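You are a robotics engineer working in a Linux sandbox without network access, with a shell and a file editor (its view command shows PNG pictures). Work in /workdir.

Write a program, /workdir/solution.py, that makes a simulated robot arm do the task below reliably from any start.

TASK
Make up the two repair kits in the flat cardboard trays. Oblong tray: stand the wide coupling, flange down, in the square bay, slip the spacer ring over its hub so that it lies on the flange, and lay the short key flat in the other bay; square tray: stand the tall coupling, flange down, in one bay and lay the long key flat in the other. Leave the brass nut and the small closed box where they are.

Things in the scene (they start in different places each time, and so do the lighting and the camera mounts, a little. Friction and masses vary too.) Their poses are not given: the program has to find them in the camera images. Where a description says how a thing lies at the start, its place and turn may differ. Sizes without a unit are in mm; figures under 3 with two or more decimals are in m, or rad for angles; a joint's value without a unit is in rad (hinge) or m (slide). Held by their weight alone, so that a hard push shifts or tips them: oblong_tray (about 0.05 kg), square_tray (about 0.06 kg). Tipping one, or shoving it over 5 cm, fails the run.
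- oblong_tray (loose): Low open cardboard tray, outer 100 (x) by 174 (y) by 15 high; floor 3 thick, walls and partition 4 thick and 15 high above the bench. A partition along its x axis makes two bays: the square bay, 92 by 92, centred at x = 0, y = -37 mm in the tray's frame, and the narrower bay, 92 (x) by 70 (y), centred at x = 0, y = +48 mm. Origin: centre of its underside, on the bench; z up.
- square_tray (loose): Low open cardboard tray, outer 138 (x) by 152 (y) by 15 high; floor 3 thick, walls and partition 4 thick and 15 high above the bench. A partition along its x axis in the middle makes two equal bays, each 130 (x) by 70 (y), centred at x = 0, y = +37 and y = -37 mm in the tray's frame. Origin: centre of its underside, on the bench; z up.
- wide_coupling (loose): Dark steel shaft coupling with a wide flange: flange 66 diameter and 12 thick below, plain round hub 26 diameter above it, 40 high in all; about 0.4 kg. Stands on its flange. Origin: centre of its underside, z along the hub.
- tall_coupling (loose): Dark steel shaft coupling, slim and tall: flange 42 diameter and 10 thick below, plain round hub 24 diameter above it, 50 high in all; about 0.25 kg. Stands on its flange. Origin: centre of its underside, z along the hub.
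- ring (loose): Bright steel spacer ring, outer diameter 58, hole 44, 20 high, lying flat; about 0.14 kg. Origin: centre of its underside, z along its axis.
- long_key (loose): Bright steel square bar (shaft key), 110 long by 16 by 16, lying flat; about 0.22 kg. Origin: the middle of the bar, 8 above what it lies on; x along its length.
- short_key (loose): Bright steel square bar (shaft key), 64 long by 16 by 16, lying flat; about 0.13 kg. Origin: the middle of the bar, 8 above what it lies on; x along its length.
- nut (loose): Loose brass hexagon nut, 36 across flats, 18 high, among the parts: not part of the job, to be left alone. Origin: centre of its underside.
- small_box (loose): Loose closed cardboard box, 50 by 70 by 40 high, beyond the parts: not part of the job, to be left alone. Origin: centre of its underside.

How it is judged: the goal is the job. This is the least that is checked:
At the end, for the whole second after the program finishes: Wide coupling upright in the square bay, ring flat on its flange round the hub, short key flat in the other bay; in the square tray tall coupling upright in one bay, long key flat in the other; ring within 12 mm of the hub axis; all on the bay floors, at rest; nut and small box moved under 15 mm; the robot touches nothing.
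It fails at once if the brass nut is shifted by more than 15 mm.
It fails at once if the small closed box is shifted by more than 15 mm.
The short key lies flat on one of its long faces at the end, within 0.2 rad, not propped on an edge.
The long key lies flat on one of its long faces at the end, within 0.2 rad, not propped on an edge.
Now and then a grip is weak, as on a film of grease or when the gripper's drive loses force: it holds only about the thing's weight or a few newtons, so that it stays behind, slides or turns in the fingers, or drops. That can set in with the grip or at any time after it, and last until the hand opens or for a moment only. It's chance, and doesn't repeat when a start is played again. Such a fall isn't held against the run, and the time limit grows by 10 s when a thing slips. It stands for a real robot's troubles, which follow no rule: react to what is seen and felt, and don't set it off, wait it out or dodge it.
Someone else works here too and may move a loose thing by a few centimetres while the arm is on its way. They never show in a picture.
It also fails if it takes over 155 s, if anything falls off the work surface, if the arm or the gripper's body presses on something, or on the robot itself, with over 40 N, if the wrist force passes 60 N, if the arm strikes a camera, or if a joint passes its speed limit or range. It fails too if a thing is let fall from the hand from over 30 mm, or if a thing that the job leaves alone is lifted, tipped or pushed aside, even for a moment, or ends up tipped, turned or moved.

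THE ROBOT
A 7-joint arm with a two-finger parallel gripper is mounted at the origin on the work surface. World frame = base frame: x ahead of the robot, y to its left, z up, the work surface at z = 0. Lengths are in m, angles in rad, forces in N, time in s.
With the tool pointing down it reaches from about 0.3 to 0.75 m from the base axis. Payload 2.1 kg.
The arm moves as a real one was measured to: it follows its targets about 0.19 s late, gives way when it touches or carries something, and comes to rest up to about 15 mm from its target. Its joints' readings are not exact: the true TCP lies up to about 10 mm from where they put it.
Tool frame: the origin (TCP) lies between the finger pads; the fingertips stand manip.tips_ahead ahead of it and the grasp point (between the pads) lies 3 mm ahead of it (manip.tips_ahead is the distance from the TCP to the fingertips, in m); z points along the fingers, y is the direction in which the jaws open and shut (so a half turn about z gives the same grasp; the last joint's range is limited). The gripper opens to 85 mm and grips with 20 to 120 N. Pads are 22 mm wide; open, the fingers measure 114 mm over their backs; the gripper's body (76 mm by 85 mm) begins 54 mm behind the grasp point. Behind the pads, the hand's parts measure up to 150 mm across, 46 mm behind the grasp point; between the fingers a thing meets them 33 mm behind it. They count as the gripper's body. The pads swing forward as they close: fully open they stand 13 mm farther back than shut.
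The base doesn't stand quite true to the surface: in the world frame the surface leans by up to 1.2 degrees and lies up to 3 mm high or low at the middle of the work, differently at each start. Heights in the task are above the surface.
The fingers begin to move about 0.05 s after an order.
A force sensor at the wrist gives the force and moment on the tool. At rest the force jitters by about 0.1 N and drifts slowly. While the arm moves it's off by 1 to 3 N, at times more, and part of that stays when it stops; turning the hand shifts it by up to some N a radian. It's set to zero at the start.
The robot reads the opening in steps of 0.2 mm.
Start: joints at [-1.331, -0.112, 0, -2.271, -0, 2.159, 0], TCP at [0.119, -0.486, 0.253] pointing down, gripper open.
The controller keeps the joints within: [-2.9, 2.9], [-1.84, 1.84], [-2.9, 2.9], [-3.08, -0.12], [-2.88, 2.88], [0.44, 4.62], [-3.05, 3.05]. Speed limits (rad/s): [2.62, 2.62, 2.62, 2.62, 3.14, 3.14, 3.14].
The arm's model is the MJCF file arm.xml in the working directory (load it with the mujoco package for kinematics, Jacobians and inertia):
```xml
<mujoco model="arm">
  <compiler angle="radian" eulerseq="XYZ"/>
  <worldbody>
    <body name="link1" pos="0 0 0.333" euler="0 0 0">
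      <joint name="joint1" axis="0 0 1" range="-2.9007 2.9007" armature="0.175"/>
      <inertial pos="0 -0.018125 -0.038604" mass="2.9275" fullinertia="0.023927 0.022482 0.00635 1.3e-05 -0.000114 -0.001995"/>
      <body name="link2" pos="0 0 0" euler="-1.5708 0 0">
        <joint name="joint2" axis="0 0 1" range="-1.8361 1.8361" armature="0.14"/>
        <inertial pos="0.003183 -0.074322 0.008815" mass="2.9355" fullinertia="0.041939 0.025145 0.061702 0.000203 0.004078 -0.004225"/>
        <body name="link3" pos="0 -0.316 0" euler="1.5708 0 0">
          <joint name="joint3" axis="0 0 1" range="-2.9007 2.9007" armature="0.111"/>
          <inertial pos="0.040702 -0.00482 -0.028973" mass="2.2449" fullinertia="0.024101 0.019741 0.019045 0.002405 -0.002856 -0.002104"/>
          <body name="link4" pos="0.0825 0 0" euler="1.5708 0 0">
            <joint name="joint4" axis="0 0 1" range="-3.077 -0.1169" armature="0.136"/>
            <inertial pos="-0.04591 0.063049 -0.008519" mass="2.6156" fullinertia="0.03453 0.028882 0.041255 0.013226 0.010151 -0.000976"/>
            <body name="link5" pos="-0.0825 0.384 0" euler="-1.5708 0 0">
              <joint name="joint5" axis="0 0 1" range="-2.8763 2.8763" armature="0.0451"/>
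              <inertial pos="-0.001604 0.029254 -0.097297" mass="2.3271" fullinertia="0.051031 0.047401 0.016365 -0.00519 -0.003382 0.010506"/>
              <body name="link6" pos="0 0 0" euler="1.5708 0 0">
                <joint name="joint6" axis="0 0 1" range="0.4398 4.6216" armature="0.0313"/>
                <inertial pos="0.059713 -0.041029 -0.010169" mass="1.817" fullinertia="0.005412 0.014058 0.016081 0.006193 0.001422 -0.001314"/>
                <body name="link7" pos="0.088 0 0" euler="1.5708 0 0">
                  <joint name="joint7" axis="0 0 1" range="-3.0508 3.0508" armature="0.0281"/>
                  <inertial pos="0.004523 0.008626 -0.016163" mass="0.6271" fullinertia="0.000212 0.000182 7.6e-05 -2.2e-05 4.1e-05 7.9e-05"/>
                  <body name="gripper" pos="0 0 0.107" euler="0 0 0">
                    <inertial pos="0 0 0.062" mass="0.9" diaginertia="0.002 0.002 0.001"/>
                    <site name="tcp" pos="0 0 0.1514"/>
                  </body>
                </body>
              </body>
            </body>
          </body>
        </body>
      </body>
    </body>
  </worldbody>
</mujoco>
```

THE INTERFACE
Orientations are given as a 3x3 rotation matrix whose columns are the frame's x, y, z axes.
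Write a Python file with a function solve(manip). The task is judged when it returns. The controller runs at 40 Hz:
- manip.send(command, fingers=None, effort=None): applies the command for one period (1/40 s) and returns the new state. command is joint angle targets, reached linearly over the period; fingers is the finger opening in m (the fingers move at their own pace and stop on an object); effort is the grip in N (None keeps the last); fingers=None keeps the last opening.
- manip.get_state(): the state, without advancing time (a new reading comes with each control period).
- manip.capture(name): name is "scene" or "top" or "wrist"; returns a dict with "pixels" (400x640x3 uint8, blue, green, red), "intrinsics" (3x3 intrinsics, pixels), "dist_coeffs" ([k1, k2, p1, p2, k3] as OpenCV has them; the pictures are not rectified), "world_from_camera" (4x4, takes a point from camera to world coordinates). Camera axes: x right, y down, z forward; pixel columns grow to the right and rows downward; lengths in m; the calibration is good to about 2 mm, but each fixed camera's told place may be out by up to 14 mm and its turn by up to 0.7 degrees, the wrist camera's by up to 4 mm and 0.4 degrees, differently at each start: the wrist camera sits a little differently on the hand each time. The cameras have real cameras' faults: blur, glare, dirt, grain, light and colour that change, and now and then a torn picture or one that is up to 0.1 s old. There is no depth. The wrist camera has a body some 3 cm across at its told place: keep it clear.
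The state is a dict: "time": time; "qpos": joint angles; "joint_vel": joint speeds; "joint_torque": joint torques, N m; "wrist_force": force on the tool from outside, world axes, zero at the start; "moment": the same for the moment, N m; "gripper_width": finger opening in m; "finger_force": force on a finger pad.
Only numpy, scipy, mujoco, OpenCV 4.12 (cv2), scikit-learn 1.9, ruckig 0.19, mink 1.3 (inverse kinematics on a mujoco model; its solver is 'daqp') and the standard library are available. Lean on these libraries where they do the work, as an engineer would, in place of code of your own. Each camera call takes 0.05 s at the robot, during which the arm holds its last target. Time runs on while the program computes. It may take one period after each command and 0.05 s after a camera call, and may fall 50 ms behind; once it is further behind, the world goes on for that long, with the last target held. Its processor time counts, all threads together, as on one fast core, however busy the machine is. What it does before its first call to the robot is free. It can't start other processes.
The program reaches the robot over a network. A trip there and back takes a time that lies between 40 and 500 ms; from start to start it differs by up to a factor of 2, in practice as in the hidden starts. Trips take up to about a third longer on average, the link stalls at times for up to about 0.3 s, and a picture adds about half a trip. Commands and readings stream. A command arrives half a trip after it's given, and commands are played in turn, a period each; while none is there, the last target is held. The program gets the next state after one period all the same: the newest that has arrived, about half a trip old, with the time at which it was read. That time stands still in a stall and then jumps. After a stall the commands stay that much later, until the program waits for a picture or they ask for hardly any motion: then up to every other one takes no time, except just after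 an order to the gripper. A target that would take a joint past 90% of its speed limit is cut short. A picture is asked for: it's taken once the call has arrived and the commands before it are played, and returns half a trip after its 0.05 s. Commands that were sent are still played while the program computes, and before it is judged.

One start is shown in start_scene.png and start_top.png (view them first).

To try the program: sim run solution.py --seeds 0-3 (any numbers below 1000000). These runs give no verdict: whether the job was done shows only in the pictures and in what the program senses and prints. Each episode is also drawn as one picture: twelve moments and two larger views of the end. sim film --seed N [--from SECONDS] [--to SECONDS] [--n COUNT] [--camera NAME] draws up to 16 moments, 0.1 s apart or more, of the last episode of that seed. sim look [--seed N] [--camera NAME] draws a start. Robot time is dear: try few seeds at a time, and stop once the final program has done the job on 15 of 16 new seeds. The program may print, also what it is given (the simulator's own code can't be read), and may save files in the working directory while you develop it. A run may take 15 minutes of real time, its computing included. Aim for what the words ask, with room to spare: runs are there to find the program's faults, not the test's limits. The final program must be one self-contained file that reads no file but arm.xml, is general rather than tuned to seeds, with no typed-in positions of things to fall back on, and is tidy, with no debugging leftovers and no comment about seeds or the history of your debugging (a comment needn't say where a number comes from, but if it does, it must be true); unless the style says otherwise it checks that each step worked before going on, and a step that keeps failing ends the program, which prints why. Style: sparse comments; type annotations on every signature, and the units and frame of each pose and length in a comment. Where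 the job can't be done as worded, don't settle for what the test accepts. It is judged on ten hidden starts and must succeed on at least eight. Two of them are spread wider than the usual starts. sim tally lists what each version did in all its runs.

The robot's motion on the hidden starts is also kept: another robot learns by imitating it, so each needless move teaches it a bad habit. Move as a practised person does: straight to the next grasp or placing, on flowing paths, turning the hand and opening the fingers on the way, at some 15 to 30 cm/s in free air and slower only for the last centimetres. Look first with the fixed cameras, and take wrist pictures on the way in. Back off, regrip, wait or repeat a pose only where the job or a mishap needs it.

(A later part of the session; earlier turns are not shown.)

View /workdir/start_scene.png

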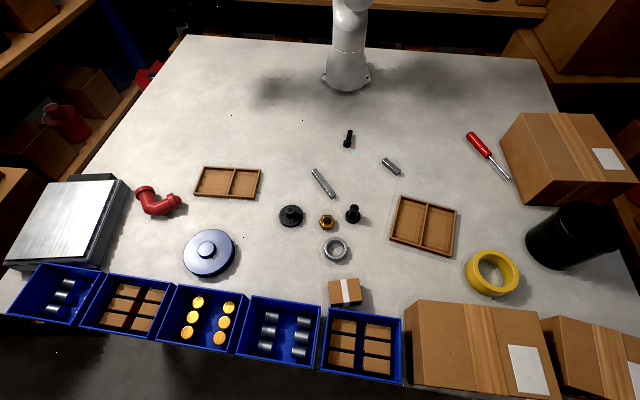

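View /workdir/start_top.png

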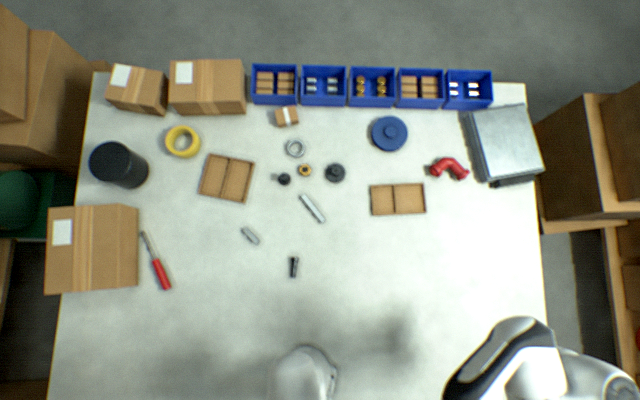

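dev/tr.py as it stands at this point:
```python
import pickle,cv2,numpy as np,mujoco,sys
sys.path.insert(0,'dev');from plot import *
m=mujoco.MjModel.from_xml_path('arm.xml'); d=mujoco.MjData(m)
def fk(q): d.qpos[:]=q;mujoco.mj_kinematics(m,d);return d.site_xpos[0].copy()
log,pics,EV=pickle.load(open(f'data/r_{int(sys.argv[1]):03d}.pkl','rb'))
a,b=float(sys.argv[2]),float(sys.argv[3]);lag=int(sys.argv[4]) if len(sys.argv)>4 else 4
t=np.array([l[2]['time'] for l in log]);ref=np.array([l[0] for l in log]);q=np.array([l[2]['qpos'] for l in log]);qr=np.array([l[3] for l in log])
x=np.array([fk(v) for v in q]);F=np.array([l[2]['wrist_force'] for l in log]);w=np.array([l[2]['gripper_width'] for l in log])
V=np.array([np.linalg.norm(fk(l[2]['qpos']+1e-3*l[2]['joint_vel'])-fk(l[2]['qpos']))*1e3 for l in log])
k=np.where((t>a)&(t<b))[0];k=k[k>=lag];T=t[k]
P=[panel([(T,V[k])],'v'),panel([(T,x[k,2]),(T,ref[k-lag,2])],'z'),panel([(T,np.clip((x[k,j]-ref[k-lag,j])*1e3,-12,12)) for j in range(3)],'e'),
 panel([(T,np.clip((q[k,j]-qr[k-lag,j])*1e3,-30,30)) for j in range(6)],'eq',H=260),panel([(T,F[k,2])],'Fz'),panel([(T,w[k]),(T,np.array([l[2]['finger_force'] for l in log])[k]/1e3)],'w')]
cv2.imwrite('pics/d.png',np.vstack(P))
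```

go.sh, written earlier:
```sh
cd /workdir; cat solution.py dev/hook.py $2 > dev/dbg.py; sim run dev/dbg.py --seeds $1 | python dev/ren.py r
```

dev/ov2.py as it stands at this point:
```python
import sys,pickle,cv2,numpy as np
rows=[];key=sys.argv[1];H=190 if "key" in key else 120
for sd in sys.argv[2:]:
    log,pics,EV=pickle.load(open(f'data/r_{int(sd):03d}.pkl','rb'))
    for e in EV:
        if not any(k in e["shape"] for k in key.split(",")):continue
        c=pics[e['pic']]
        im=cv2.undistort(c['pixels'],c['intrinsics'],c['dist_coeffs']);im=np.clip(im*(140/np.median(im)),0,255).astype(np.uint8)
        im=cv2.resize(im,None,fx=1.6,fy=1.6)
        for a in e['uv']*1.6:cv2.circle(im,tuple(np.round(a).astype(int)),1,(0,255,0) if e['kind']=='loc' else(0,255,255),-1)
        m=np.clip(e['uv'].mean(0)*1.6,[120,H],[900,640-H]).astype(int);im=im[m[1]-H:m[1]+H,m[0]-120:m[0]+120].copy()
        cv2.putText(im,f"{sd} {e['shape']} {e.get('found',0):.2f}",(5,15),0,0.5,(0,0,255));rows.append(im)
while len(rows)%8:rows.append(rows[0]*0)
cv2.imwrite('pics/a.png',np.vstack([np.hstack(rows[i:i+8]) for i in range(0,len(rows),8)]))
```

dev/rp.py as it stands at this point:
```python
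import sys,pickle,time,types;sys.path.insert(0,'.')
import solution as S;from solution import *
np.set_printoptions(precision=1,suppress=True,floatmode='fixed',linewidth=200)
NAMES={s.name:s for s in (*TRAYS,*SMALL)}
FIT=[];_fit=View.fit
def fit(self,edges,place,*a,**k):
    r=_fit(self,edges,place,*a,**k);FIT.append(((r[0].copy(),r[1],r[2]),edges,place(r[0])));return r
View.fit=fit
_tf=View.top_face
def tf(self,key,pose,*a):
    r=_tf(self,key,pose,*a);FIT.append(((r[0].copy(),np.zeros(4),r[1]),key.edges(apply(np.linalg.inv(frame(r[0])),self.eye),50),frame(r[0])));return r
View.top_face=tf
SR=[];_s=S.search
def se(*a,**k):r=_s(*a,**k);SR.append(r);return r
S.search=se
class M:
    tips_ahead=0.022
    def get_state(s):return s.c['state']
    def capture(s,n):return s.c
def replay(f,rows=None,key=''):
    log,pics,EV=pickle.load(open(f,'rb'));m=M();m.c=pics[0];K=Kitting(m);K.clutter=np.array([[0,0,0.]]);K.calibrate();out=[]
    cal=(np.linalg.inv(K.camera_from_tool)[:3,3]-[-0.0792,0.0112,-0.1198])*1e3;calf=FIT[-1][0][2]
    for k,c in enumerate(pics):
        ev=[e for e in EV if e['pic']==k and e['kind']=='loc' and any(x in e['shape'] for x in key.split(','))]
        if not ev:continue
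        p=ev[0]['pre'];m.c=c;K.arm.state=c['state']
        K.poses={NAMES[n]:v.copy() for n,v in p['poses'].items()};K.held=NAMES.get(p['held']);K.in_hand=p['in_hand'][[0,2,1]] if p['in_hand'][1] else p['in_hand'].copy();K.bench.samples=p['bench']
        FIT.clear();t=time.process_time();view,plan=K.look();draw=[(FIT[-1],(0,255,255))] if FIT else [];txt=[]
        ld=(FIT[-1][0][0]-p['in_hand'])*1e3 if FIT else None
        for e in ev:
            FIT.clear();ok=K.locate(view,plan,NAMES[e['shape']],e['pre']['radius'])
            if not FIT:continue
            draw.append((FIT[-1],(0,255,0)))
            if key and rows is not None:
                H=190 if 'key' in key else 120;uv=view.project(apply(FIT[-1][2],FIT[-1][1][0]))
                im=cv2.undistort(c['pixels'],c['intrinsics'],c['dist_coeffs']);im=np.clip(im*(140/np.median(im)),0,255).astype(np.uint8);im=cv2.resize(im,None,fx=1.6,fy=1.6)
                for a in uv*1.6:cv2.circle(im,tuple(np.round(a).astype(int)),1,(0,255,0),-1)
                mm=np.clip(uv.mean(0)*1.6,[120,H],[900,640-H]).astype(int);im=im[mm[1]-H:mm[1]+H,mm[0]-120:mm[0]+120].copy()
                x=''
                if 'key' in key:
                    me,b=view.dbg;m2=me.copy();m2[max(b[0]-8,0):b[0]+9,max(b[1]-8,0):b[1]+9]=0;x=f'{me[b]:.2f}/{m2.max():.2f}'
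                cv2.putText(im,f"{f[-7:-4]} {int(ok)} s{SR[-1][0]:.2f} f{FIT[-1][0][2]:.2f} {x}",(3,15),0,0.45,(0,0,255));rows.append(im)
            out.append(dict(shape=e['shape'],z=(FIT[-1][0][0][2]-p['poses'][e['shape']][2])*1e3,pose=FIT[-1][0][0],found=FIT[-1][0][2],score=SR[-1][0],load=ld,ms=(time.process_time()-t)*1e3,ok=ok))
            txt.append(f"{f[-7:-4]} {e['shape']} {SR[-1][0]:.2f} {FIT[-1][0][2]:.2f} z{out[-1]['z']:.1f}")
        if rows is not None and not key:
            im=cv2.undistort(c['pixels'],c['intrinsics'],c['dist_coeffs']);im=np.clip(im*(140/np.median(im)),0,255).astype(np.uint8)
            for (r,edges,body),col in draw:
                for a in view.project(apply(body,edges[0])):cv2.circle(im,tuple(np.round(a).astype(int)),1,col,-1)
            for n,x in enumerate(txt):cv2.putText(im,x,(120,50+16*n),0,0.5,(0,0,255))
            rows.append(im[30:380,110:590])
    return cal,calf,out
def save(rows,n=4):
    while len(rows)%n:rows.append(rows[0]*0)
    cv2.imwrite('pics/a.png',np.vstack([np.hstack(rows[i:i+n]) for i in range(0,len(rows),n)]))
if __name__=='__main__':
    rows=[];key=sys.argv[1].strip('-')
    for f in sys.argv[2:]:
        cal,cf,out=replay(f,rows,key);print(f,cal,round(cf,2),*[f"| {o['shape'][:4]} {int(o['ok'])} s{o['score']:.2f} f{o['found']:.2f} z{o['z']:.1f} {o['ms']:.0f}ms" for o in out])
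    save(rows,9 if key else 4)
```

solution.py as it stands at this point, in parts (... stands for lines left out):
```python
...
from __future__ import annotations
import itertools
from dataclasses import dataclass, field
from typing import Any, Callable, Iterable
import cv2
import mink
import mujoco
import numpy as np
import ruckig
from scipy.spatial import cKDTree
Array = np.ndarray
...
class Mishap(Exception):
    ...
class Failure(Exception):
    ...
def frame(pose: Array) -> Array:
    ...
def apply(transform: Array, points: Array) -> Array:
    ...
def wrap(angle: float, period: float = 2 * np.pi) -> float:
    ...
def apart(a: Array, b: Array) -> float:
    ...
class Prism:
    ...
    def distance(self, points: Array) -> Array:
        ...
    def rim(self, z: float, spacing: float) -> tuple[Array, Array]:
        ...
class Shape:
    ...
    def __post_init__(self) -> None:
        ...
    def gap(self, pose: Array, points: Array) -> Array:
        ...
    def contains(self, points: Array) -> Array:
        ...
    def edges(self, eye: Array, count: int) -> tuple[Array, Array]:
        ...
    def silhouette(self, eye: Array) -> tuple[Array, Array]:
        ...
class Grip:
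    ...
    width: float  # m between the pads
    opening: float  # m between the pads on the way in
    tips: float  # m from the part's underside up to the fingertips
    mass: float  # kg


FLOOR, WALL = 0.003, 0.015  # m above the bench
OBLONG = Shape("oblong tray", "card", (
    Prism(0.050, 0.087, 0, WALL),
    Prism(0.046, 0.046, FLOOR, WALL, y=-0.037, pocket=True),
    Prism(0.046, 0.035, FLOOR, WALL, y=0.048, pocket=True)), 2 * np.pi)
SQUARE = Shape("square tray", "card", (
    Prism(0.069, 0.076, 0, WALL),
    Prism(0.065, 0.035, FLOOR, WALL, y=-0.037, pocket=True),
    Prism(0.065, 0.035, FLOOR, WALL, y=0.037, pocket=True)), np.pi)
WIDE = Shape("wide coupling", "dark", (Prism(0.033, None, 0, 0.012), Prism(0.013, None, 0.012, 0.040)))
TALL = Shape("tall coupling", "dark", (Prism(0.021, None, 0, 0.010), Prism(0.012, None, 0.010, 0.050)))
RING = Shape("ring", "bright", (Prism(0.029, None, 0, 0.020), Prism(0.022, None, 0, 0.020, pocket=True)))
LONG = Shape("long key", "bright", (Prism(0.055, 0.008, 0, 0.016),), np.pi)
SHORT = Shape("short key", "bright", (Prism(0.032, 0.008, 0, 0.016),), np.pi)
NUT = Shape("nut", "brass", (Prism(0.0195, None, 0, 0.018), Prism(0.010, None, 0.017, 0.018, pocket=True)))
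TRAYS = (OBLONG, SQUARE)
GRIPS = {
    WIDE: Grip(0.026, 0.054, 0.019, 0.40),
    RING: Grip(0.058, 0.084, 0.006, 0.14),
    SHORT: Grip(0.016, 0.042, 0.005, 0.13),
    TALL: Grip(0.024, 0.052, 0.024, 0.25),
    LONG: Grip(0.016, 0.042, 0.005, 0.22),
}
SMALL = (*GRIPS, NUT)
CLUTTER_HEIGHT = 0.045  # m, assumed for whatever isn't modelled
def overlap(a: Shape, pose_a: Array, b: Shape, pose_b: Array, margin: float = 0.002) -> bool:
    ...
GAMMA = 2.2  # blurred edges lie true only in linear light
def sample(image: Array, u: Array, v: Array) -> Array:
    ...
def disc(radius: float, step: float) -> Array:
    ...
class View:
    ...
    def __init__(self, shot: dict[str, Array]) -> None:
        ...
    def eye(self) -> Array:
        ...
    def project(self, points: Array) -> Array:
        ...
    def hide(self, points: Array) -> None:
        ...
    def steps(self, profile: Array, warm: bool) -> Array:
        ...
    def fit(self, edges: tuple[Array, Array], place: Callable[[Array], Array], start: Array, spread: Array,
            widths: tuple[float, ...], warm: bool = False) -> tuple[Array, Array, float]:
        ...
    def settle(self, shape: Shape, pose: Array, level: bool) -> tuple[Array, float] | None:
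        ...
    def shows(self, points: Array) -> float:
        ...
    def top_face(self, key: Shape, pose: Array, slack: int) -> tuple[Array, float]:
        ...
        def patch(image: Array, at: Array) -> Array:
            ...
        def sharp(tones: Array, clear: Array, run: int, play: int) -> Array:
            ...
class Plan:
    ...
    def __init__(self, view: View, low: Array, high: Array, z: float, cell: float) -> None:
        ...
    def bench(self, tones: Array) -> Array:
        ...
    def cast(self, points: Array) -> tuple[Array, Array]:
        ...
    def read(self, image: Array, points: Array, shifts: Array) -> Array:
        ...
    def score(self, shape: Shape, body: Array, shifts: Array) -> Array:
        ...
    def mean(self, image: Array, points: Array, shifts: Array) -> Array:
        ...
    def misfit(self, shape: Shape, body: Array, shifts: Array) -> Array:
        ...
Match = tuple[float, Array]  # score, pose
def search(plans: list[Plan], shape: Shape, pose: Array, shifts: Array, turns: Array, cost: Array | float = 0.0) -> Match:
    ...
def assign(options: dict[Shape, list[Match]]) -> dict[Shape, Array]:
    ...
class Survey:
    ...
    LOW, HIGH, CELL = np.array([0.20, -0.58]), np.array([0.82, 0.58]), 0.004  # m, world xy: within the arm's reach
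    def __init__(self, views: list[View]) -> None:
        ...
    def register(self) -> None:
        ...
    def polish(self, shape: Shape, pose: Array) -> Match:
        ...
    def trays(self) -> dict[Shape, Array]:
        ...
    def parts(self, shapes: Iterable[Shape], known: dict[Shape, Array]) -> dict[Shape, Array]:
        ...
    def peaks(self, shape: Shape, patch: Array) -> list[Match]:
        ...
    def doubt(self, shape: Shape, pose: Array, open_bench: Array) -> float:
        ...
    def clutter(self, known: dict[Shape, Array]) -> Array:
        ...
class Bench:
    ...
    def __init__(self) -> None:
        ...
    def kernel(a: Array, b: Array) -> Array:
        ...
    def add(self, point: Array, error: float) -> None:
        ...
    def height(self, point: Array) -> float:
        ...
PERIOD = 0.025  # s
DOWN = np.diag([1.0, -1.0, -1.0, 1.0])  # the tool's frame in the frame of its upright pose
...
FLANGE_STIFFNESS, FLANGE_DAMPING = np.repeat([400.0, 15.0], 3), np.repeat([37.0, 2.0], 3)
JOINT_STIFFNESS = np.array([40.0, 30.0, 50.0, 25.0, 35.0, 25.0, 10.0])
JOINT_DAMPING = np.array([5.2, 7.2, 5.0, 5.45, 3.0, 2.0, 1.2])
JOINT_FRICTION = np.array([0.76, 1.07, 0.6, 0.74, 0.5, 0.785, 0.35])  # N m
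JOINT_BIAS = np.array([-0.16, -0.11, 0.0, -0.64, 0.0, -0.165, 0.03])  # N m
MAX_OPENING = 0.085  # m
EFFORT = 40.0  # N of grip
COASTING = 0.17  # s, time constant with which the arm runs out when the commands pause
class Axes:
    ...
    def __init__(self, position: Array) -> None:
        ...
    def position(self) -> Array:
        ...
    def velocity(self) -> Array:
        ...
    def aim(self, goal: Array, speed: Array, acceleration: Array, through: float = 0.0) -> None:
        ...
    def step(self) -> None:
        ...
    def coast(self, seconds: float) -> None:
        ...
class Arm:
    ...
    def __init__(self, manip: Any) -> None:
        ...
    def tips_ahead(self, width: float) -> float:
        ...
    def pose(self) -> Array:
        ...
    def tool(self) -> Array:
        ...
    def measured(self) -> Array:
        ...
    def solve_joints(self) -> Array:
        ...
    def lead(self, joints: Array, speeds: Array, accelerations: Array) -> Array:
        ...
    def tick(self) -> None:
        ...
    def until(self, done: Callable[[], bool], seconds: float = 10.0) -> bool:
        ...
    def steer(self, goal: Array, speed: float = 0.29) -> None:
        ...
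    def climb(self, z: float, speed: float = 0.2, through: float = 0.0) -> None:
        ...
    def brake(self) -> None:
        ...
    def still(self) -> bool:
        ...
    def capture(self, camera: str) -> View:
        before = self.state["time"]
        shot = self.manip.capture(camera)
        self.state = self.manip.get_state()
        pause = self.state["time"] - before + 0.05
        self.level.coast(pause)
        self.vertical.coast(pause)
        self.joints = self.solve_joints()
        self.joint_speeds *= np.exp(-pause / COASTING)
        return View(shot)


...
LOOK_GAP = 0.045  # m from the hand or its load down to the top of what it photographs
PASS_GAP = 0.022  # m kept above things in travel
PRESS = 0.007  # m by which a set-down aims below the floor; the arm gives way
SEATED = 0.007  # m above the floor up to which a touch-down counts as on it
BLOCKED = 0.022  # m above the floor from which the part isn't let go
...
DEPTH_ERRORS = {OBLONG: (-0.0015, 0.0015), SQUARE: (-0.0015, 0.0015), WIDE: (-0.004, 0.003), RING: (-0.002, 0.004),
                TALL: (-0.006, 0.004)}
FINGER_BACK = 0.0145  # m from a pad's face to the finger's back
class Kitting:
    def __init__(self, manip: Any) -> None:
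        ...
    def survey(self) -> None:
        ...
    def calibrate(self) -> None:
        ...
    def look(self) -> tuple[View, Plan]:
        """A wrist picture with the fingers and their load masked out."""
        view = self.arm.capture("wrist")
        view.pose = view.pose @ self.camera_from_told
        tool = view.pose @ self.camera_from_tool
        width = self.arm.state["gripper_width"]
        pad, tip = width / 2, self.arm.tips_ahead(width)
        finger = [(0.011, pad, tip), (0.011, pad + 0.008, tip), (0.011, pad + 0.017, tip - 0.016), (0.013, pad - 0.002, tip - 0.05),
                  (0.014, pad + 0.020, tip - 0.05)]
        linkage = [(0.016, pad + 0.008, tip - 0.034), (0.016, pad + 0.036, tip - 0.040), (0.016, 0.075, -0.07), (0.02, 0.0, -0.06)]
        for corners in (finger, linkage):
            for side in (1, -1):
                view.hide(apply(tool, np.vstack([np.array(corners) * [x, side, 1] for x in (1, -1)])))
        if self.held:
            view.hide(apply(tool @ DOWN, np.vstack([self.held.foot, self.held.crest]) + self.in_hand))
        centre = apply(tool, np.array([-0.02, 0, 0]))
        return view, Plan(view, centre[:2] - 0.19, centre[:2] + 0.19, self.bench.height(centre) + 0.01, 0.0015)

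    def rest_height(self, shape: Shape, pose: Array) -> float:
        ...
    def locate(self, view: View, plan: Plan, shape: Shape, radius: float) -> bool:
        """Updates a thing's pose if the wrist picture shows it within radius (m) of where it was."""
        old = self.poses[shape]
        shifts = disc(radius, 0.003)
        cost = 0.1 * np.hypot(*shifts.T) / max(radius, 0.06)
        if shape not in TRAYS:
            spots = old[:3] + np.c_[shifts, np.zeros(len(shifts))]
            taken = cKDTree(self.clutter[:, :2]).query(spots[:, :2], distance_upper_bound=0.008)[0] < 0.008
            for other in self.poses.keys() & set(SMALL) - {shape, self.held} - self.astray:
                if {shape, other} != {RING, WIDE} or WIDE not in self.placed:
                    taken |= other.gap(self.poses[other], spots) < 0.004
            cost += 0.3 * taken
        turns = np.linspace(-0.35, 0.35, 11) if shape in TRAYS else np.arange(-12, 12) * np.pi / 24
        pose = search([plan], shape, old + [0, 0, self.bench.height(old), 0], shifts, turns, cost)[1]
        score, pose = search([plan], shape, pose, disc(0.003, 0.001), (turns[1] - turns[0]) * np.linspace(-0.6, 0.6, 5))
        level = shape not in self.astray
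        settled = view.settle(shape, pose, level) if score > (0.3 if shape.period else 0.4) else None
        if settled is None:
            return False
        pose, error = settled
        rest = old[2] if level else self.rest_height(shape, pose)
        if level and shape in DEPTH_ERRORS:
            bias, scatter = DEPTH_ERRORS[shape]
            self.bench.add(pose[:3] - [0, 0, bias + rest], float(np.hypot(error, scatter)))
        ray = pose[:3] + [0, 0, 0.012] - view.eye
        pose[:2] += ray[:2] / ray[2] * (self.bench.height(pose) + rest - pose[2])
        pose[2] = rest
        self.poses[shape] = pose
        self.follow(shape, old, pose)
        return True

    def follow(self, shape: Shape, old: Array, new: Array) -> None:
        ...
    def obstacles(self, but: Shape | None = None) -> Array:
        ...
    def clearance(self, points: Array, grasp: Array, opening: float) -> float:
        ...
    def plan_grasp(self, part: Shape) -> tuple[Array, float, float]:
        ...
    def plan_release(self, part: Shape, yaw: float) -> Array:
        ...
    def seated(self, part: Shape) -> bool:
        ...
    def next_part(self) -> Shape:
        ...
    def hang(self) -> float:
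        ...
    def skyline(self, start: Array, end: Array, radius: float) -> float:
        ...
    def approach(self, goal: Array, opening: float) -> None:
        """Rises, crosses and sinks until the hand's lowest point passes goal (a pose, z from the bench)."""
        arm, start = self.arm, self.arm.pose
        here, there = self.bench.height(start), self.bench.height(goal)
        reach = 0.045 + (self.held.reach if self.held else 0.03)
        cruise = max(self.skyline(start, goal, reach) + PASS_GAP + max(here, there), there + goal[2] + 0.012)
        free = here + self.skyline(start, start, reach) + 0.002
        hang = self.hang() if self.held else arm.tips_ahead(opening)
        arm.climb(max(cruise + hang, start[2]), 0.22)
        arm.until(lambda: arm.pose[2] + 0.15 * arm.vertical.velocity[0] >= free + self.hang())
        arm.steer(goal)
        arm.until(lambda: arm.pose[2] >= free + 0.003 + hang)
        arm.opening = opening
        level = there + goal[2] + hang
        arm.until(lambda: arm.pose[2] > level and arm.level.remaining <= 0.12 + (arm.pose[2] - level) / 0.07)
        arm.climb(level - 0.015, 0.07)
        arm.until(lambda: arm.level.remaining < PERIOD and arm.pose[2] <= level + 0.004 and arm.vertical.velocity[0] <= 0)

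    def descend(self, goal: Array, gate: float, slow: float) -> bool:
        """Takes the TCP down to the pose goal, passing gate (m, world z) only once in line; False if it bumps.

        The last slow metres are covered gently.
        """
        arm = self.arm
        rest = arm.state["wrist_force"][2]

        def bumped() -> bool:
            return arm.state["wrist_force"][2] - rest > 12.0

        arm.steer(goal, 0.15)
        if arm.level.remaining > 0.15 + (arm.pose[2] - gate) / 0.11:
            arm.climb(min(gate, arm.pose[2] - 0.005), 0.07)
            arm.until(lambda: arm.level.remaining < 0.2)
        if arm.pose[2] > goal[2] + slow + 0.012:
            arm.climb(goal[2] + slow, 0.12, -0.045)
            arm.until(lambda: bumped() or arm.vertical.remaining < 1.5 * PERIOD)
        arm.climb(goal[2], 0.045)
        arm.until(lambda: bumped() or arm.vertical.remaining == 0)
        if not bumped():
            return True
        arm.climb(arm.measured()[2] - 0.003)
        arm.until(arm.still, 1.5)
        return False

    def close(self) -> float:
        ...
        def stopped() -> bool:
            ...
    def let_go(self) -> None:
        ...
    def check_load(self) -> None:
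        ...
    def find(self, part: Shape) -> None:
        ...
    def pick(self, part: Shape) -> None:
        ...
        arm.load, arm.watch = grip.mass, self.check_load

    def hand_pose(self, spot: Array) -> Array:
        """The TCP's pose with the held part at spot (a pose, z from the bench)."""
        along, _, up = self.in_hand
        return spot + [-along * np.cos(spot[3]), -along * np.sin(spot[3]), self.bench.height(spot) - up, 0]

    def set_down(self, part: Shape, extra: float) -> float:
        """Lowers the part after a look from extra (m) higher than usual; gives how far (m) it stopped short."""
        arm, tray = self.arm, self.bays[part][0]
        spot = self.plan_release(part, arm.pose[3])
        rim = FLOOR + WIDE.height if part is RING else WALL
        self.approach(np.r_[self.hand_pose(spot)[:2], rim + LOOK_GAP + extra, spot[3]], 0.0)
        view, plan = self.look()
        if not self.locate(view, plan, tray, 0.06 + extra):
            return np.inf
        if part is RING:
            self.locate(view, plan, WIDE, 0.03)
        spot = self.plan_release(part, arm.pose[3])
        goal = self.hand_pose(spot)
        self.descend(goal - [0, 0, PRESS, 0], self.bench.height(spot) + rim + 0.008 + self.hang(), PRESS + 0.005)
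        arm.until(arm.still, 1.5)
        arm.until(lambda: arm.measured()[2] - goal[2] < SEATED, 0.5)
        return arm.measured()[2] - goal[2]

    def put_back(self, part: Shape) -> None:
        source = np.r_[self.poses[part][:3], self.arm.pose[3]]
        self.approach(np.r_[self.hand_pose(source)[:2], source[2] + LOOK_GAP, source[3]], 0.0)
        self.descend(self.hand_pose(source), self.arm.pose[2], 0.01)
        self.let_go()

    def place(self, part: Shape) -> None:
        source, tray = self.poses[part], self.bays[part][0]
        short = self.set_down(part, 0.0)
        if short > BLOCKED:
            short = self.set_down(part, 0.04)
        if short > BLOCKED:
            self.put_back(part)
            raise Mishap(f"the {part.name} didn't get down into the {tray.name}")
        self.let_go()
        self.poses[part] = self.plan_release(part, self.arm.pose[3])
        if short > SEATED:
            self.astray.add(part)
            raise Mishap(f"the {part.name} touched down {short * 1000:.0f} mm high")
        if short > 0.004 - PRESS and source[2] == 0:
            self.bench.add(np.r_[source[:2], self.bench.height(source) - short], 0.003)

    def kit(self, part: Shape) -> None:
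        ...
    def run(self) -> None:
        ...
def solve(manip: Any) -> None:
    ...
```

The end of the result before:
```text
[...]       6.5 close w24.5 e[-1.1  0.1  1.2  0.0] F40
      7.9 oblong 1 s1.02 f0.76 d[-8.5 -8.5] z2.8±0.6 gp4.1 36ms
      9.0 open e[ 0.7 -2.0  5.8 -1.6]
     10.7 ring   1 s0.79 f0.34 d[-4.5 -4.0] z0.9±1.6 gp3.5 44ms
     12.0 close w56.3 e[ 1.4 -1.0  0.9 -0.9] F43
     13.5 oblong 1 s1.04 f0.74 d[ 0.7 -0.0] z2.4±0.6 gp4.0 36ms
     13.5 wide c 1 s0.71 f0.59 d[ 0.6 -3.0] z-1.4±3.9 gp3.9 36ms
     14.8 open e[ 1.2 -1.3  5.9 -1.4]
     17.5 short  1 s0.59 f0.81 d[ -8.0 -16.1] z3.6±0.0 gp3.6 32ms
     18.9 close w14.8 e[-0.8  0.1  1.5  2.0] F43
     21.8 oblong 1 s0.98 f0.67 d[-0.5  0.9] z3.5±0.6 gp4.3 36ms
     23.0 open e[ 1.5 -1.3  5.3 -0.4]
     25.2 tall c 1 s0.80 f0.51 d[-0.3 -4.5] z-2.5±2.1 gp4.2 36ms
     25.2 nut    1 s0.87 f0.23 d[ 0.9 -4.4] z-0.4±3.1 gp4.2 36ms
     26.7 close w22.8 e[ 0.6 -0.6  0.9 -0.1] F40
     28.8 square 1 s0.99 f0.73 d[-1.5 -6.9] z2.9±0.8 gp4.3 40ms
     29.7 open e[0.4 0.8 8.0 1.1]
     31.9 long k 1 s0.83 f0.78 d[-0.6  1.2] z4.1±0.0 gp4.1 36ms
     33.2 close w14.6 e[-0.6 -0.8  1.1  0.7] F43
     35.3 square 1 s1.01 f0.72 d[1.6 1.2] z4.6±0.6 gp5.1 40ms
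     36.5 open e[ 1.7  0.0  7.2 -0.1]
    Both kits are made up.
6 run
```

```bash
cd /workdir; cat > dev/fin.py <<'E'
import sys,pickle,cv2,numpy as np
sys.path.insert(0,'.');from solution import *
rows=[]
for sd in sys.argv[1:]:
    log,pics,EV=pickle.load(open(f'data/r_{int(sd):03d}.pkl','rb'))
    P=[e for e in EV if e['kind']=='loc'][-1]['pre']['poses'];r=[]
    c=pics[-2];V=View(c)
    for n in('oblong tray','square tray'):
        u=V.project(P[n][:3]);r.append(cv2.resize(cv2.getRectSubPix(c['pixels'],(90,75),tuple(u)),(300,250),interpolation=cv2.INTER_CUBIC))
    r.append(cv2.resize(pics[-3]['pixels'][:,80:560],(300,250)))
    r=[np.clip(x*(150/np.percentile(x,80)),0,255).astype(np.uint8) for x in r]
    im=np.hstack(r);cv2.putText(im,sd,(3,18),0,0.7,(0,0,255),2);rows.append(im)
while len(rows)%2:rows.append(rows[0]*0)
cv2.imwrite('pics/b.png',np.vstack([np.hstack(rows[i:i+2]) for i in range(0,len(rows),2)]))
E
python dev/fin.py 3 4 5 6 7 8; python dev/tr.py 8 0 24 5
```

View /workdir/pics/b.png

View /workdir/pics/d.png

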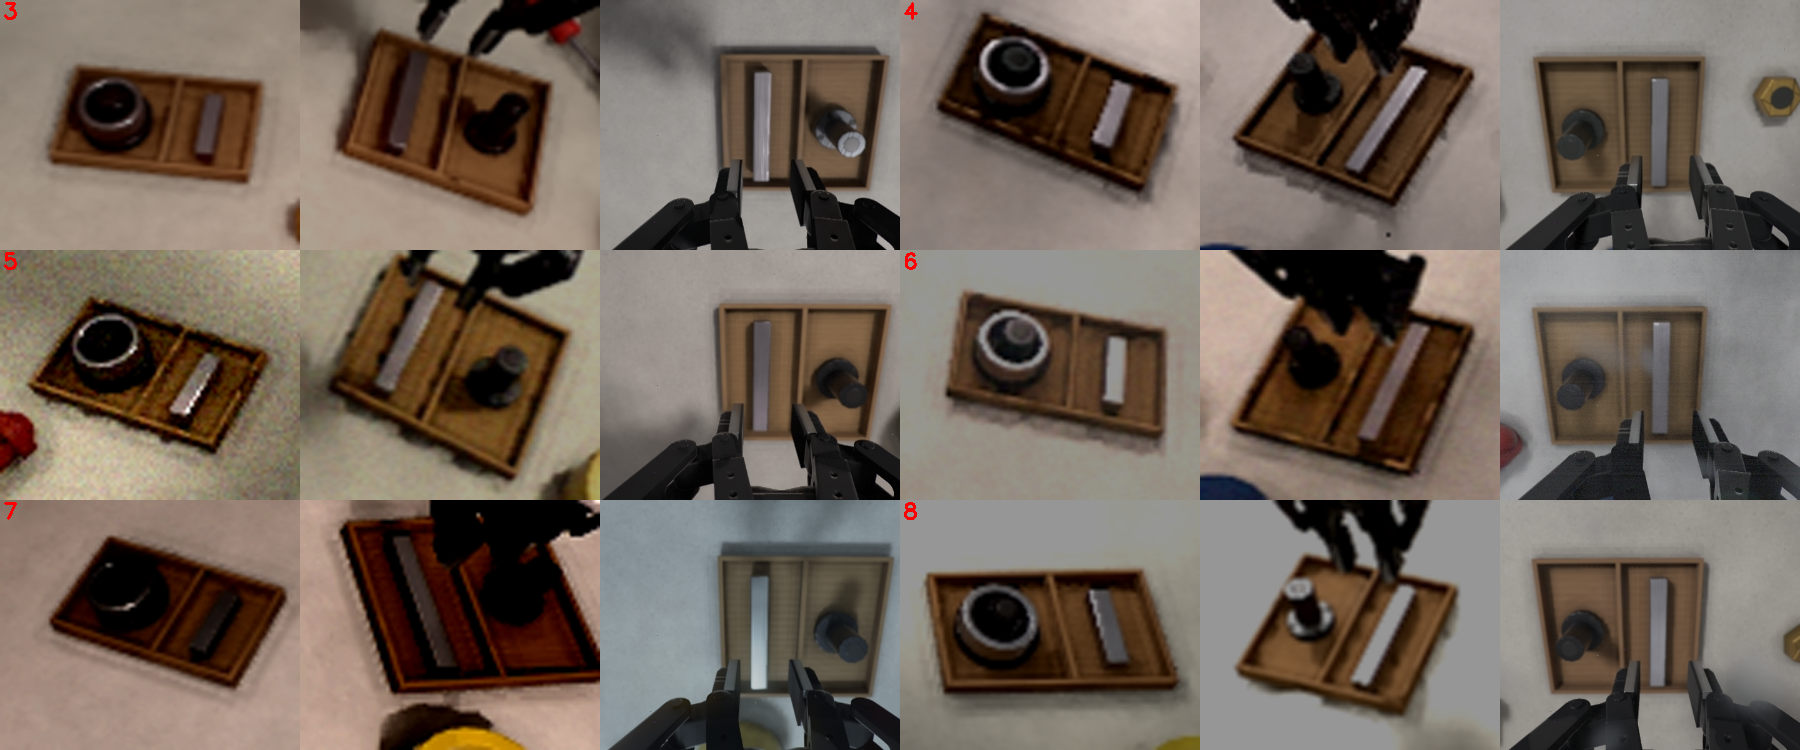

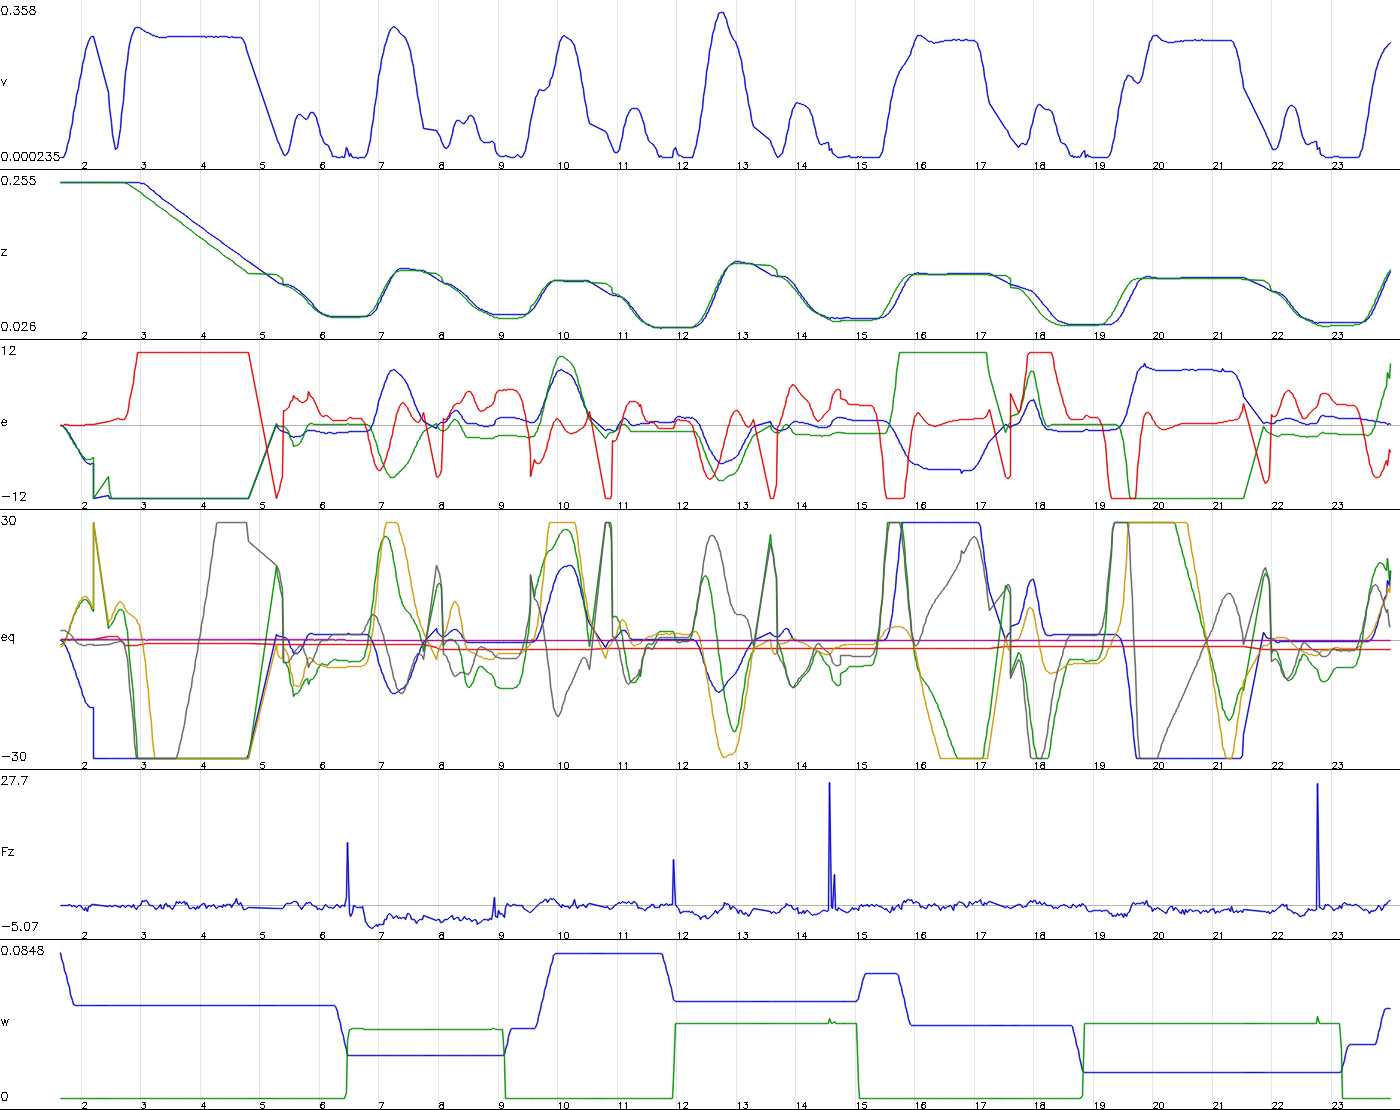

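```bash
cd /workdir; cat > /tmp/e6.py <<'E'
exec(open('dev/ed.py').read())
rep('pause = self.state["time"] - before + 0.05','pause = self.state["time"] - before')
rep("arm.climb(level - 0.015, 0.07)","arm.climb(level - 0.025, 0.07)")
rep("        centre = apply(tool, np.array([-0.02, 0, 0]))\n","        centre = apply(tool, np.array([-0.02, 0, 0]))\n        self.arm.tick()  # here and in locate: keeps the arm moving while the picture is worked on\n")
rep("        pose = search([plan], shape, old + [0, 0, self.bench.height(old), 0], shifts, turns, cost)[1]\n","        self.arm.tick()\n        pose = search([plan], shape, old + [0, 0, self.bench.height(old), 0], shifts, turns, cost)[1]\n        self.arm.tick()\n")
span("        rest = arm.state[\"wrist_force\"][2]","        arm.steer(goal, 0.15)",'''        rest, forces = arm.state["wrist_force"][2], [0.0, 0.0]

        def bumped() -> bool:
            forces.append(arm.state["wrist_force"][2] - rest)
            return min(forces[-3:]) > 8.0

''')
rep("arm.climb(goal[2] + slow, 0.12, -0.045)","arm.climb(goal[2] + slow, 0.12, -0.04)")
rep("arm.climb(goal[2], 0.045)","arm.climb(goal[2], 0.04)")
span("    def set_down(","        arm, tray",'''    def set_down(self, part: Shape, extra: float) -> float:
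        """Lowers the part after a look from extra (m) higher than usual.

        Gives the z (m, world) that the TCP has with the part on its floor; -inf if the tray isn't seen.
        """
''')
rep("            return np.inf\n","            return -np.inf\n")
span("        arm.until(arm.still, 1.5)\n        arm.until(lambda: arm.measured()[2] - goal[2] < SEATED","    def put_back",'''        arm.until(lambda: arm.measured()[2] < goal[2] + SEATED, 1.2)
        return goal[2]

''')
span("        source, tray = self.poses[part]","        if short > SEATED",'''        arm, source, tray = self.arm, self.poses[part], self.bays[part][0]
        for extra in (0.0, 0.04):
            floor = self.set_down(part, extra)
            if arm.measured()[2] < floor + BLOCKED:
                break
        else:
            self.put_back(part)
            raise Mishap(f"the {part.name} didn't get down into the {tray.name}")
        self.let_go()
        self.poses[part], short = self.plan_release(part, arm.pose[3]), arm.measured()[2] - floor
''')
done()
E
python /tmp/e6.py; cat > dev/drop.py <<'E'

_rng=np.random.default_rng();_st={'done':set(),'t':0,'f':{}}
def TAMPER(s,w):
    if _st['t']>0:
        _st['t']-=1;return _st['w']
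    p=K.held
    if p and p not in _st['done']:
        f=_st['f'].setdefault(p,_rng.uniform(0.2,0.97))
        a=K.poses[p];b=K.plan_release(p,K.arm.pose[3])
        if apart(a,K.arm.pose)>f*apart(a,b):
            _st['done'].add(p);_st['t']=3;_st['w']=GRIPS[p].width+0.005
            print(f'{now():5.1f} DROP {p.name} left {apart(K.arm.pose,b)*1e3:.0f} mm');return _st['w']
    return w
E
sed -i 's/K=Kitting(m);/K=Kitting(m);K.arm.tick=lambda:None;/' dev/rp.py
bash dev/go.sh 9-12 dev/drop.py | grep -v "close\|open"
```

```text
seed 9: ran (77.71 s, 2.88 s of it while the program computed)
  peaks (forces smoothed over 0.04 s; joint_speed as a share of its limit): {'wrist_N': 9.56, 'joint_speed': 0.42}; upsets: ['wide_coupling was moved 22 mm at 2.8 s']
  printed:
      3.8 wide c 1 s0.85 f0.48 d[-19.6 -21.5] z1.3±1.5 gp4.9 43ms
      6.2 DROP wide coupling left 40 mm
    Mishap: the wide coupling slipped out.
      7.7 oblong 1 s0.87 f0.54 d[19.6  8.0] z3.5±0.8 gp5.0 20ms
      7.7 wide c 1 s0.69 f0.38 d[-3.3  5.6] z2.4±2.1 gp5.1 43ms
      8.6 wide c 1 s0.55 f0.32 d[0.4 1.0] z-5.5±2.0 gp5.1 42ms
     10.8 oblong 1 s0.95 f0.70 d[-2.9 -2.4] z3.8±0.7 gp5.1 42ms
     14.4 ring   1 s0.77 f0.43 d[13.7 14.9] z-0.1±1.5 gp3.2 48ms
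     16.8 DROP ring left 104 mm
    Mishap: the ring slipped out.
     18.2 oblong 1 s0.84 f0.52 d[ 1.1 -0.8] z4.5±0.8 gp5.4 27ms
     18.3 ring   1 s0.71 f0.43 d[26.5 63.1] z1.7±2.1 gp5.0 60ms
     19.5 ring   1 s0.72 f0.31 d[-4.4  0.6] z1.0±1.8 gp5.0 54ms
     19.6 wide c 1 s0.73 f0.44 d[-4.6 -1.2] z1.9±1.5 gp5.7 46ms
     21.8 oblong 1 s0.93 f0.58 d[-0.7 -0.1] z2.4±0.8 gp5.1 39ms
     21.9 wide c 1 s0.77 f0.52 d[-0.4 -1.2] z1.3±3.6 gp5.3 35ms
     25.5 short  1 s0.72 f0.82 d[6.9 4.5] z3.2±0.0 gp3.2 33ms
     27.6 DROP short key left 142 mm
    Mishap: the short key slipped out.
     29.3 oblong 1 s1.02 f0.68 d[ 1.1 -0.2] z6.9±0.7 gp5.7 23ms
     29.3 short  1 s0.70 f0.77 d[-13.7  54.0] z5.0±0.0 gp4.6 79ms
     30.6 short  1 s0.70 f0.72 d[-1.1  0.0] z4.6±0.0 gp4.6 33ms
     33.2 oblong 1 s0.92 f0.69 d[1.2 1.0] z4.2±0.7 gp5.7 47ms
     36.2 tall c 1 s0.82 f0.53 d[-0.2  2.1] z-3.7±2.1 gp3.3 44ms
     36.2 nut    1 s0.90 f0.30 d[-0.4 -1.8] z3.7±2.9 gp3.9 45ms
     38.5 DROP tall coupling left 198 mm
    Mishap: the tall coupling slipped out.
     40.6 square 1 s0.97 f0.69 d[1.3 7.1] z-1.5±0.7 gp0.1 26ms
     40.7 tall c low score 0.22
     40.9 square 1 s0.99 f0.70 d[-0.1  0.2] z-1.6±0.6 gp0.0 28ms
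     41.0 tall c low score 0.31
     48.8 tall c low score 0.36
    Mishap: the wrist camera doesn't show the tall coupling.
     50.0 tall c low score 0.34
     50.2 tall c low score 0.34
     57.9 tall c low score 0.34
    Mishap: the wrist camera doesn't show the tall coupling.
     59.0 tall c low score 0.34
     59.2 tall c low score 0.34
     67.0 tall c low score 0.35
    Mishap: the wrist camera doesn't show the tall coupling.
     68.2 tall c low score 0.36
     68.4 tall c low score 0.35
     75.9 tall c low score 0.34
    Mishap: the wrist camera doesn't show the tall coupling.
    Stopped: five tries at the tall coupling went wrong.
seed 10: ran (57.65 s, 1.01 s of it while the program computed)
  peaks (forces smoothed over 0.04 s; joint_speed as a share of its limit): {'wrist_N': 9.17, 'joint_speed': 0.35}
  printed:
      4.1 wide c 1 s0.91 f0.56 d[ 6.5 -9.5] z2.4±1.3 gp5.9 44ms
      6.5 DROP wide coupling left 78 mm
    Mishap: the wide coupling slipped out.
      7.7 oblong 1 s0.83 f0.75 d[ 7.1 36.2] z7.8±0.7 gp9.1 25ms
      7.8 wide c 1 s0.97 f0.60 d[-15.5 -38.7] z3.8±1.7 gp8.2 42ms
      8.9 wide c 1 s0.96 f0.48 d[-0.8 -0.1] z4.2±1.5 gp8.2 44ms
     11.3 oblong 1 s1.00 f0.75 d[-0.1 -0.1] z9.9±0.7 gp10.2 43ms
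     15.1 ring   1 s0.76 f0.45 d[ -3.5 -21.1] z1.8±1.4 gp4.8 46ms
     17.2 DROP ring left 388 mm
    Mishap: the ring slipped out.
     18.9 ring   1 s0.79 f0.49 d[ -1.1 -47.8] z4.9±2.1 gp6.3 50ms
     20.4 ring   1 s0.80 f0.44 d[-1.0  1.8] z3.6±1.4 gp6.3 51ms
     20.5 nut    1 s0.80 f0.31 d[-0.3  1.2] z2.6±2.7 gp5.8 44ms
     23.7 oblong 1 s1.05 f0.74 d[0.4 0.6] z9.5±0.7 gp10.5 41ms
     23.8 wide c 1 s0.82 f0.65 d[ 0.3 -2.3] z5.3±3.0 gp10.1 35ms
     27.9 short  1 s0.70 f0.77 d[-0.1 -5.6] z4.6±0.0 gp4.5 36ms
     27.9 tall c 1 s0.83 f0.49 d[-2.1 -1.6] z-2.6±1.7 gp4.7 39ms
     30.1 DROP short key left 485 mm
    Mishap: the short key slipped out.
     31.9 short  1 s0.73 f0.84 d[-35.0 -45.7] z6.6±0.0 gp6.1 84ms
     33.2 short  1 s0.67 f0.79 d[-3.9  1.9] z6.1±0.0 gp6.2 37ms
     36.9 oblong 1 s1.02 f0.67 d[1.2 0.4] z10.0±0.7 gp10.7 43ms
     41.0 tall c 1 s0.85 f0.53 d[ 0.4 -0.6] z-1.5±2.2 gp4.7 42ms
     43.2 DROP tall coupling left 97 mm
    Mishap: the tall coupling slipped out.
     44.5 square 1 s1.06 f0.73 d[-3.2 -5.2] z3.7±0.6 gp4.8 25ms
     44.5 tall c 1 s0.67 f0.39 d[78.4 41.6] z9.7±2.7 gp4.5 46ms
     45.6 tall c 1 s0.48 f0.21 d[3.3 4.8] z1.7±3.5 gp4.5 41ms
     48.1 tall c 1 s0.46 f0.24 d[2.2 3.4] z-2.3±4.4 gp4.5 46ms
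     48.6 tall c 1 s0.47 f0.22 d[ 1.2 -2.2] z8.6±3.2 gp4.5 48ms
     51.1 tall c 1 s0.49 f0.24 d[-1.3  4.5] z3.0±3.9 gp4.5 47ms
     51.6 tall c 1 s0.46 f0.21 d[ 0.8 -0.2] z6.6±3.4 gp4.5 42ms
     54.0 tall c 1 s0.47 f0.24 d[-1.1  6.8] z1.6±4.3 gp4.6 43ms
     54.6 tall c 1 s0.40 f0.21 d[ 1.4 -3.8] z3.5±3.1 gp4.5 41ms
    Stopped: five tries at the tall coupling went wrong.
seed 11: ran (61.83 s, 1.09 s of it while the program computed)
  peaks (forces smoothed over 0.04 s; joint_speed as a share of its limit): {'wrist_N': 9.91, 'joint_speed': 0.48}
  printed:
      4.7 wide c 1 s0.92 f0.51 d[15.7  1.5] z-3.4±1.4 gp0.6 41ms
      6.7 DROP wide coupling left 60 mm
    Mishap: the wide coupling slipped out.
      8.1 oblong 1 s1.04 f0.69 d[3.0 6.6] z-0.9±0.8 gp0.6 20ms
      8.1 wide c 1 s0.64 f0.36 d[-3.6 -5.1] z0.6±2.1 gp0.6 43ms
      9.2 wide c 1 s0.59 f0.32 d[0.8 1.5] z0.4±1.7 gp0.6 38ms
     11.3 oblong 1 s0.98 f0.75 d[-0.4 -4.4] z-1.1±0.8 gp0.5 40ms
     14.6 ring   1 s0.77 f0.32 d[ 0.4 -1.3] z-4.0±1.6 gp-0.6 48ms
     16.8 DROP ring left 113 mm
    Mishap: the ring slipped out.
     18.2 oblong 1 s1.02 f0.74 d[1.6 0.6] z-3.8±0.9 gp-0.4 24ms
     18.3 ring   1 s0.73 f0.42 d[  4.5 -47.6] z-9.3±2.3 gp-0.5 52ms
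     19.9 ring   1 s0.69 f0.41 d[-0.2 -0.2] z-5.0±1.5 gp-0.5 54ms
     22.3 oblong 1 s0.92 f0.75 d[0.4 0.4] z-1.4±0.9 gp-0.3 43ms
     22.3 wide c 1 s0.69 f0.42 d[-0.7 -7.6] z-6.0±2.5 gp-0.4 41ms
     25.8 short  1 s0.67 f0.78 d[-1.3 -3.6] z-0.0±0.0 gp-0.0 36ms
     28.5 DROP short key left 139 mm
    Mishap: the short key slipped out.
     30.1 oblong 1 s1.13 f0.76 d[0.1 0.3] z-2.8±0.7 gp-0.5 25ms
     30.1 short  1 s0.52 f0.80 d[ 30.2 -40.6] z-0.4±0.0 gp-0.3 78ms
     31.4 short  1 s0.52 f0.75 d[ 2.8 -0.7] z-0.3±0.0 gp-0.3 35ms
     31.4 ring   1 s0.83 f0.41 d[ 3.8 -1.9] z-7.0±1.3 gp-0.6 46ms
     31.5 wide c 1 s0.65 f0.40 d[-0.7 -1.2] z-6.3±1.3 gp-0.7 40ms
     34.6 oblong 1 s1.07 f0.67 d[-0.4  1.9] z-2.0±0.6 gp-0.6 45ms
     37.8 tall c 1 s0.83 f0.52 d[ 1.0 -1.4] z-2.3±2.2 gp1.4 47ms
     40.4 DROP tall coupling left 94 mm
    Mishap: the tall coupling slipped out.
     41.9 square 1 s1.02 f0.71 d[-4.5 -4.3] z1.2±0.6 gp2.3 27ms
     41.9 tall c 1 s0.83 f0.51 d[24.9 30.5] z-4.0±2.6 gp2.4 44ms
     42.9 tall c 1 s0.82 f0.44 d[0.2 0.8] z-5.7±2.4 gp2.4 43ms
     45.3 square 1 s1.03 f0.72 d[-0.9 -0.2] z-1.1±0.7 gp1.4 45ms
     48.3 long k 1 s0.69 f0.79 d[-2.3 -4.6] z1.3±0.0 gp1.3 38ms
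     50.2 DROP long key left 63 mm
    Mishap: the long key slipped out.
     51.6 square 1 s0.97 f0.70 d[1.9 0.8] z1.6±0.7 gp2.0 24ms
     51.7 long k 1 s0.88 f0.82 d[  3.3 -18.0] z1.8±0.0 gp1.9 87ms
     52.7 long k 1 s0.85 f0.81 d[ 0.9 -0.1] z1.9±0.0 gp1.9 34ms
     52.8 tall c 1 s0.85 f0.49 d[ 0.7 -0.9] z-7.0±2.0 gp2.0 42ms
    Mishap: the long key slipped out.
     55.3 long k 1 s0.83 f0.62 d[7.1 0.2] z1.8±0.0 gp1.8 36ms
     55.4 tall c 1 s0.81 f0.49 d[-0.2  0.3] z-6.5±1.9 gp1.9 42ms
     57.7 square 1 s1.00 f0.64 d[-0.6  0.7] z0.5±0.7 gp1.8 43ms
    Both kits are made up.
seed 12: ran (82.59 s, 2.9 s of it while the program computed)
  peaks (forces smoothed over 0.04 s; joint_speed as a share of its limit): {'wrist_N': 14.95, 'joint_speed': 0.45}
  printed:
      4.8 wide c 1 s0.85 f0.51 d[ 3.5 -9.1] z2.6±1.3 gp6.2 41ms
      7.1 DROP wide coupling left 340 mm
    Mishap: the wide coupling slipped out.
      9.0 wide c 1 s0.64 f0.31 d[14.7 41.3] z8.4±2.2 gp5.8 48ms
     10.0 wide c 1 s0.69 f0.39 d[1.2 1.9] z2.1±1.5 gp5.8 44ms
     10.1 short  1 s0.42 f0.73 d[ 3.8 -9.6] z5.8±0.0 gp5.8 28ms
     10.1 nut    1 s0.90 f0.26 d[-5.4  1.6] z1.8±2.9 gp5.8 41ms
     13.3 oblong 1 s1.00 f0.69 d[-3.7 -7.2] z5.3±0.6 gp6.7 42ms
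    Mishap: the wide coupling touched down 11 mm high.
     17.1 oblong 1 s1.01 f0.73 d[-0.5 -1.0] z3.5±0.7 gp5.9 23ms
     17.2 wide c 1 s0.72 f0.49 d[ 1.3 -2.2] z-0.6±1.8 gp5.9 43ms
     19.5 ring   1 s0.69 f0.46 d[4.3 2.5] z2.2±1.4 gp5.6 50ms
     19.5 nut    1 s0.84 f0.25 d[1.5 6.9] z9.6±2.2 gp5.6 37ms
     22.1 DROP ring left 160 mm
    Mishap: the ring slipped out.
     23.9 oblong 1 s0.95 f0.74 d[1.1 0.9] z8.5±0.7 gp7.2 24ms
     23.9 ring   1 s0.71 f0.61 d[33.4 69.0] z-0.2±1.9 gp6.8 48ms
     25.9 ring   1 s0.74 f0.31 d[2.5 7.7] z3.6±1.7 gp6.8 45ms
     28.9 oblong 1 s0.90 f0.74 d[-0.7  1.6] z6.2±0.9 gp7.3 43ms
     28.9 wide c 1 s0.66 f0.43 d[ 1.2 -2.1] z0.5±3.6 gp7.3 38ms
     32.2 short  1 s0.84 f0.93 d[1.4 0.7] z6.7±0.0 gp6.7 34ms
     35.4 DROP short key left 49 mm
    Mishap: the short key slipped out.
     37.2 oblong 1 s0.94 f0.72 d[ 1.2 -1.3] z9.2±0.7 gp7.9 27ms
     37.3 short  1 s0.76 f0.85 d[14.6 29.4] z7.7±0.0 gp7.5 86ms
     38.4 short  1 s0.77 f0.88 d[-2.1  2.1] z7.5±0.0 gp7.5 34ms
    Mishap: the short key slipped out.
     40.7 short  1 s0.75 f0.85 d[2.5 3.1] z7.5±0.0 gp7.5 38ms
     43.1 oblong 1 s0.90 f0.72 d[3.4 5.0] z8.4±0.6 gp8.2 41ms
     47.1 tall c 1 s0.85 f0.48 d[-1.8  6.8] z-0.4±2.1 gp5.6 44ms
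     49.1 DROP tall coupling left 98 mm
    Mishap: the tall coupling slipped out.
     50.6 square 1 s1.07 f0.68 d[1.1 8.9] z2.4±0.6 gp4.0 30ms
     50.6 tall c low score 0.32
     50.9 square 1 s1.11 f0.68 d[-0.3  0.3] z2.3±0.6 gp3.9 25ms
     50.9 tall c low score 0.34
     58.2 tall c low score 0.08
    Mishap: the wrist camera doesn't show the tall coupling.
     59.4 tall c low score 0.09
     59.6 tall c low score 0.08
     65.6 tall c low score 0.08
    Mishap: the wrist camera doesn't show the tall coupling.
     66.8 tall c low score 0.11
     67.0 tall c low score 0.07
     73.4 tall c low score 0.08
    Mishap: the wrist camera doesn't show the tall coupling.
     74.5 tall c low score 0.10
     74.7 tall c low score 0.09
     80.7 tall c low score 0.08
    Mishap: the wrist camera doesn't show the tall coupling.
    Stopped: five tries at the tall coupling went wrong.
4 run
```

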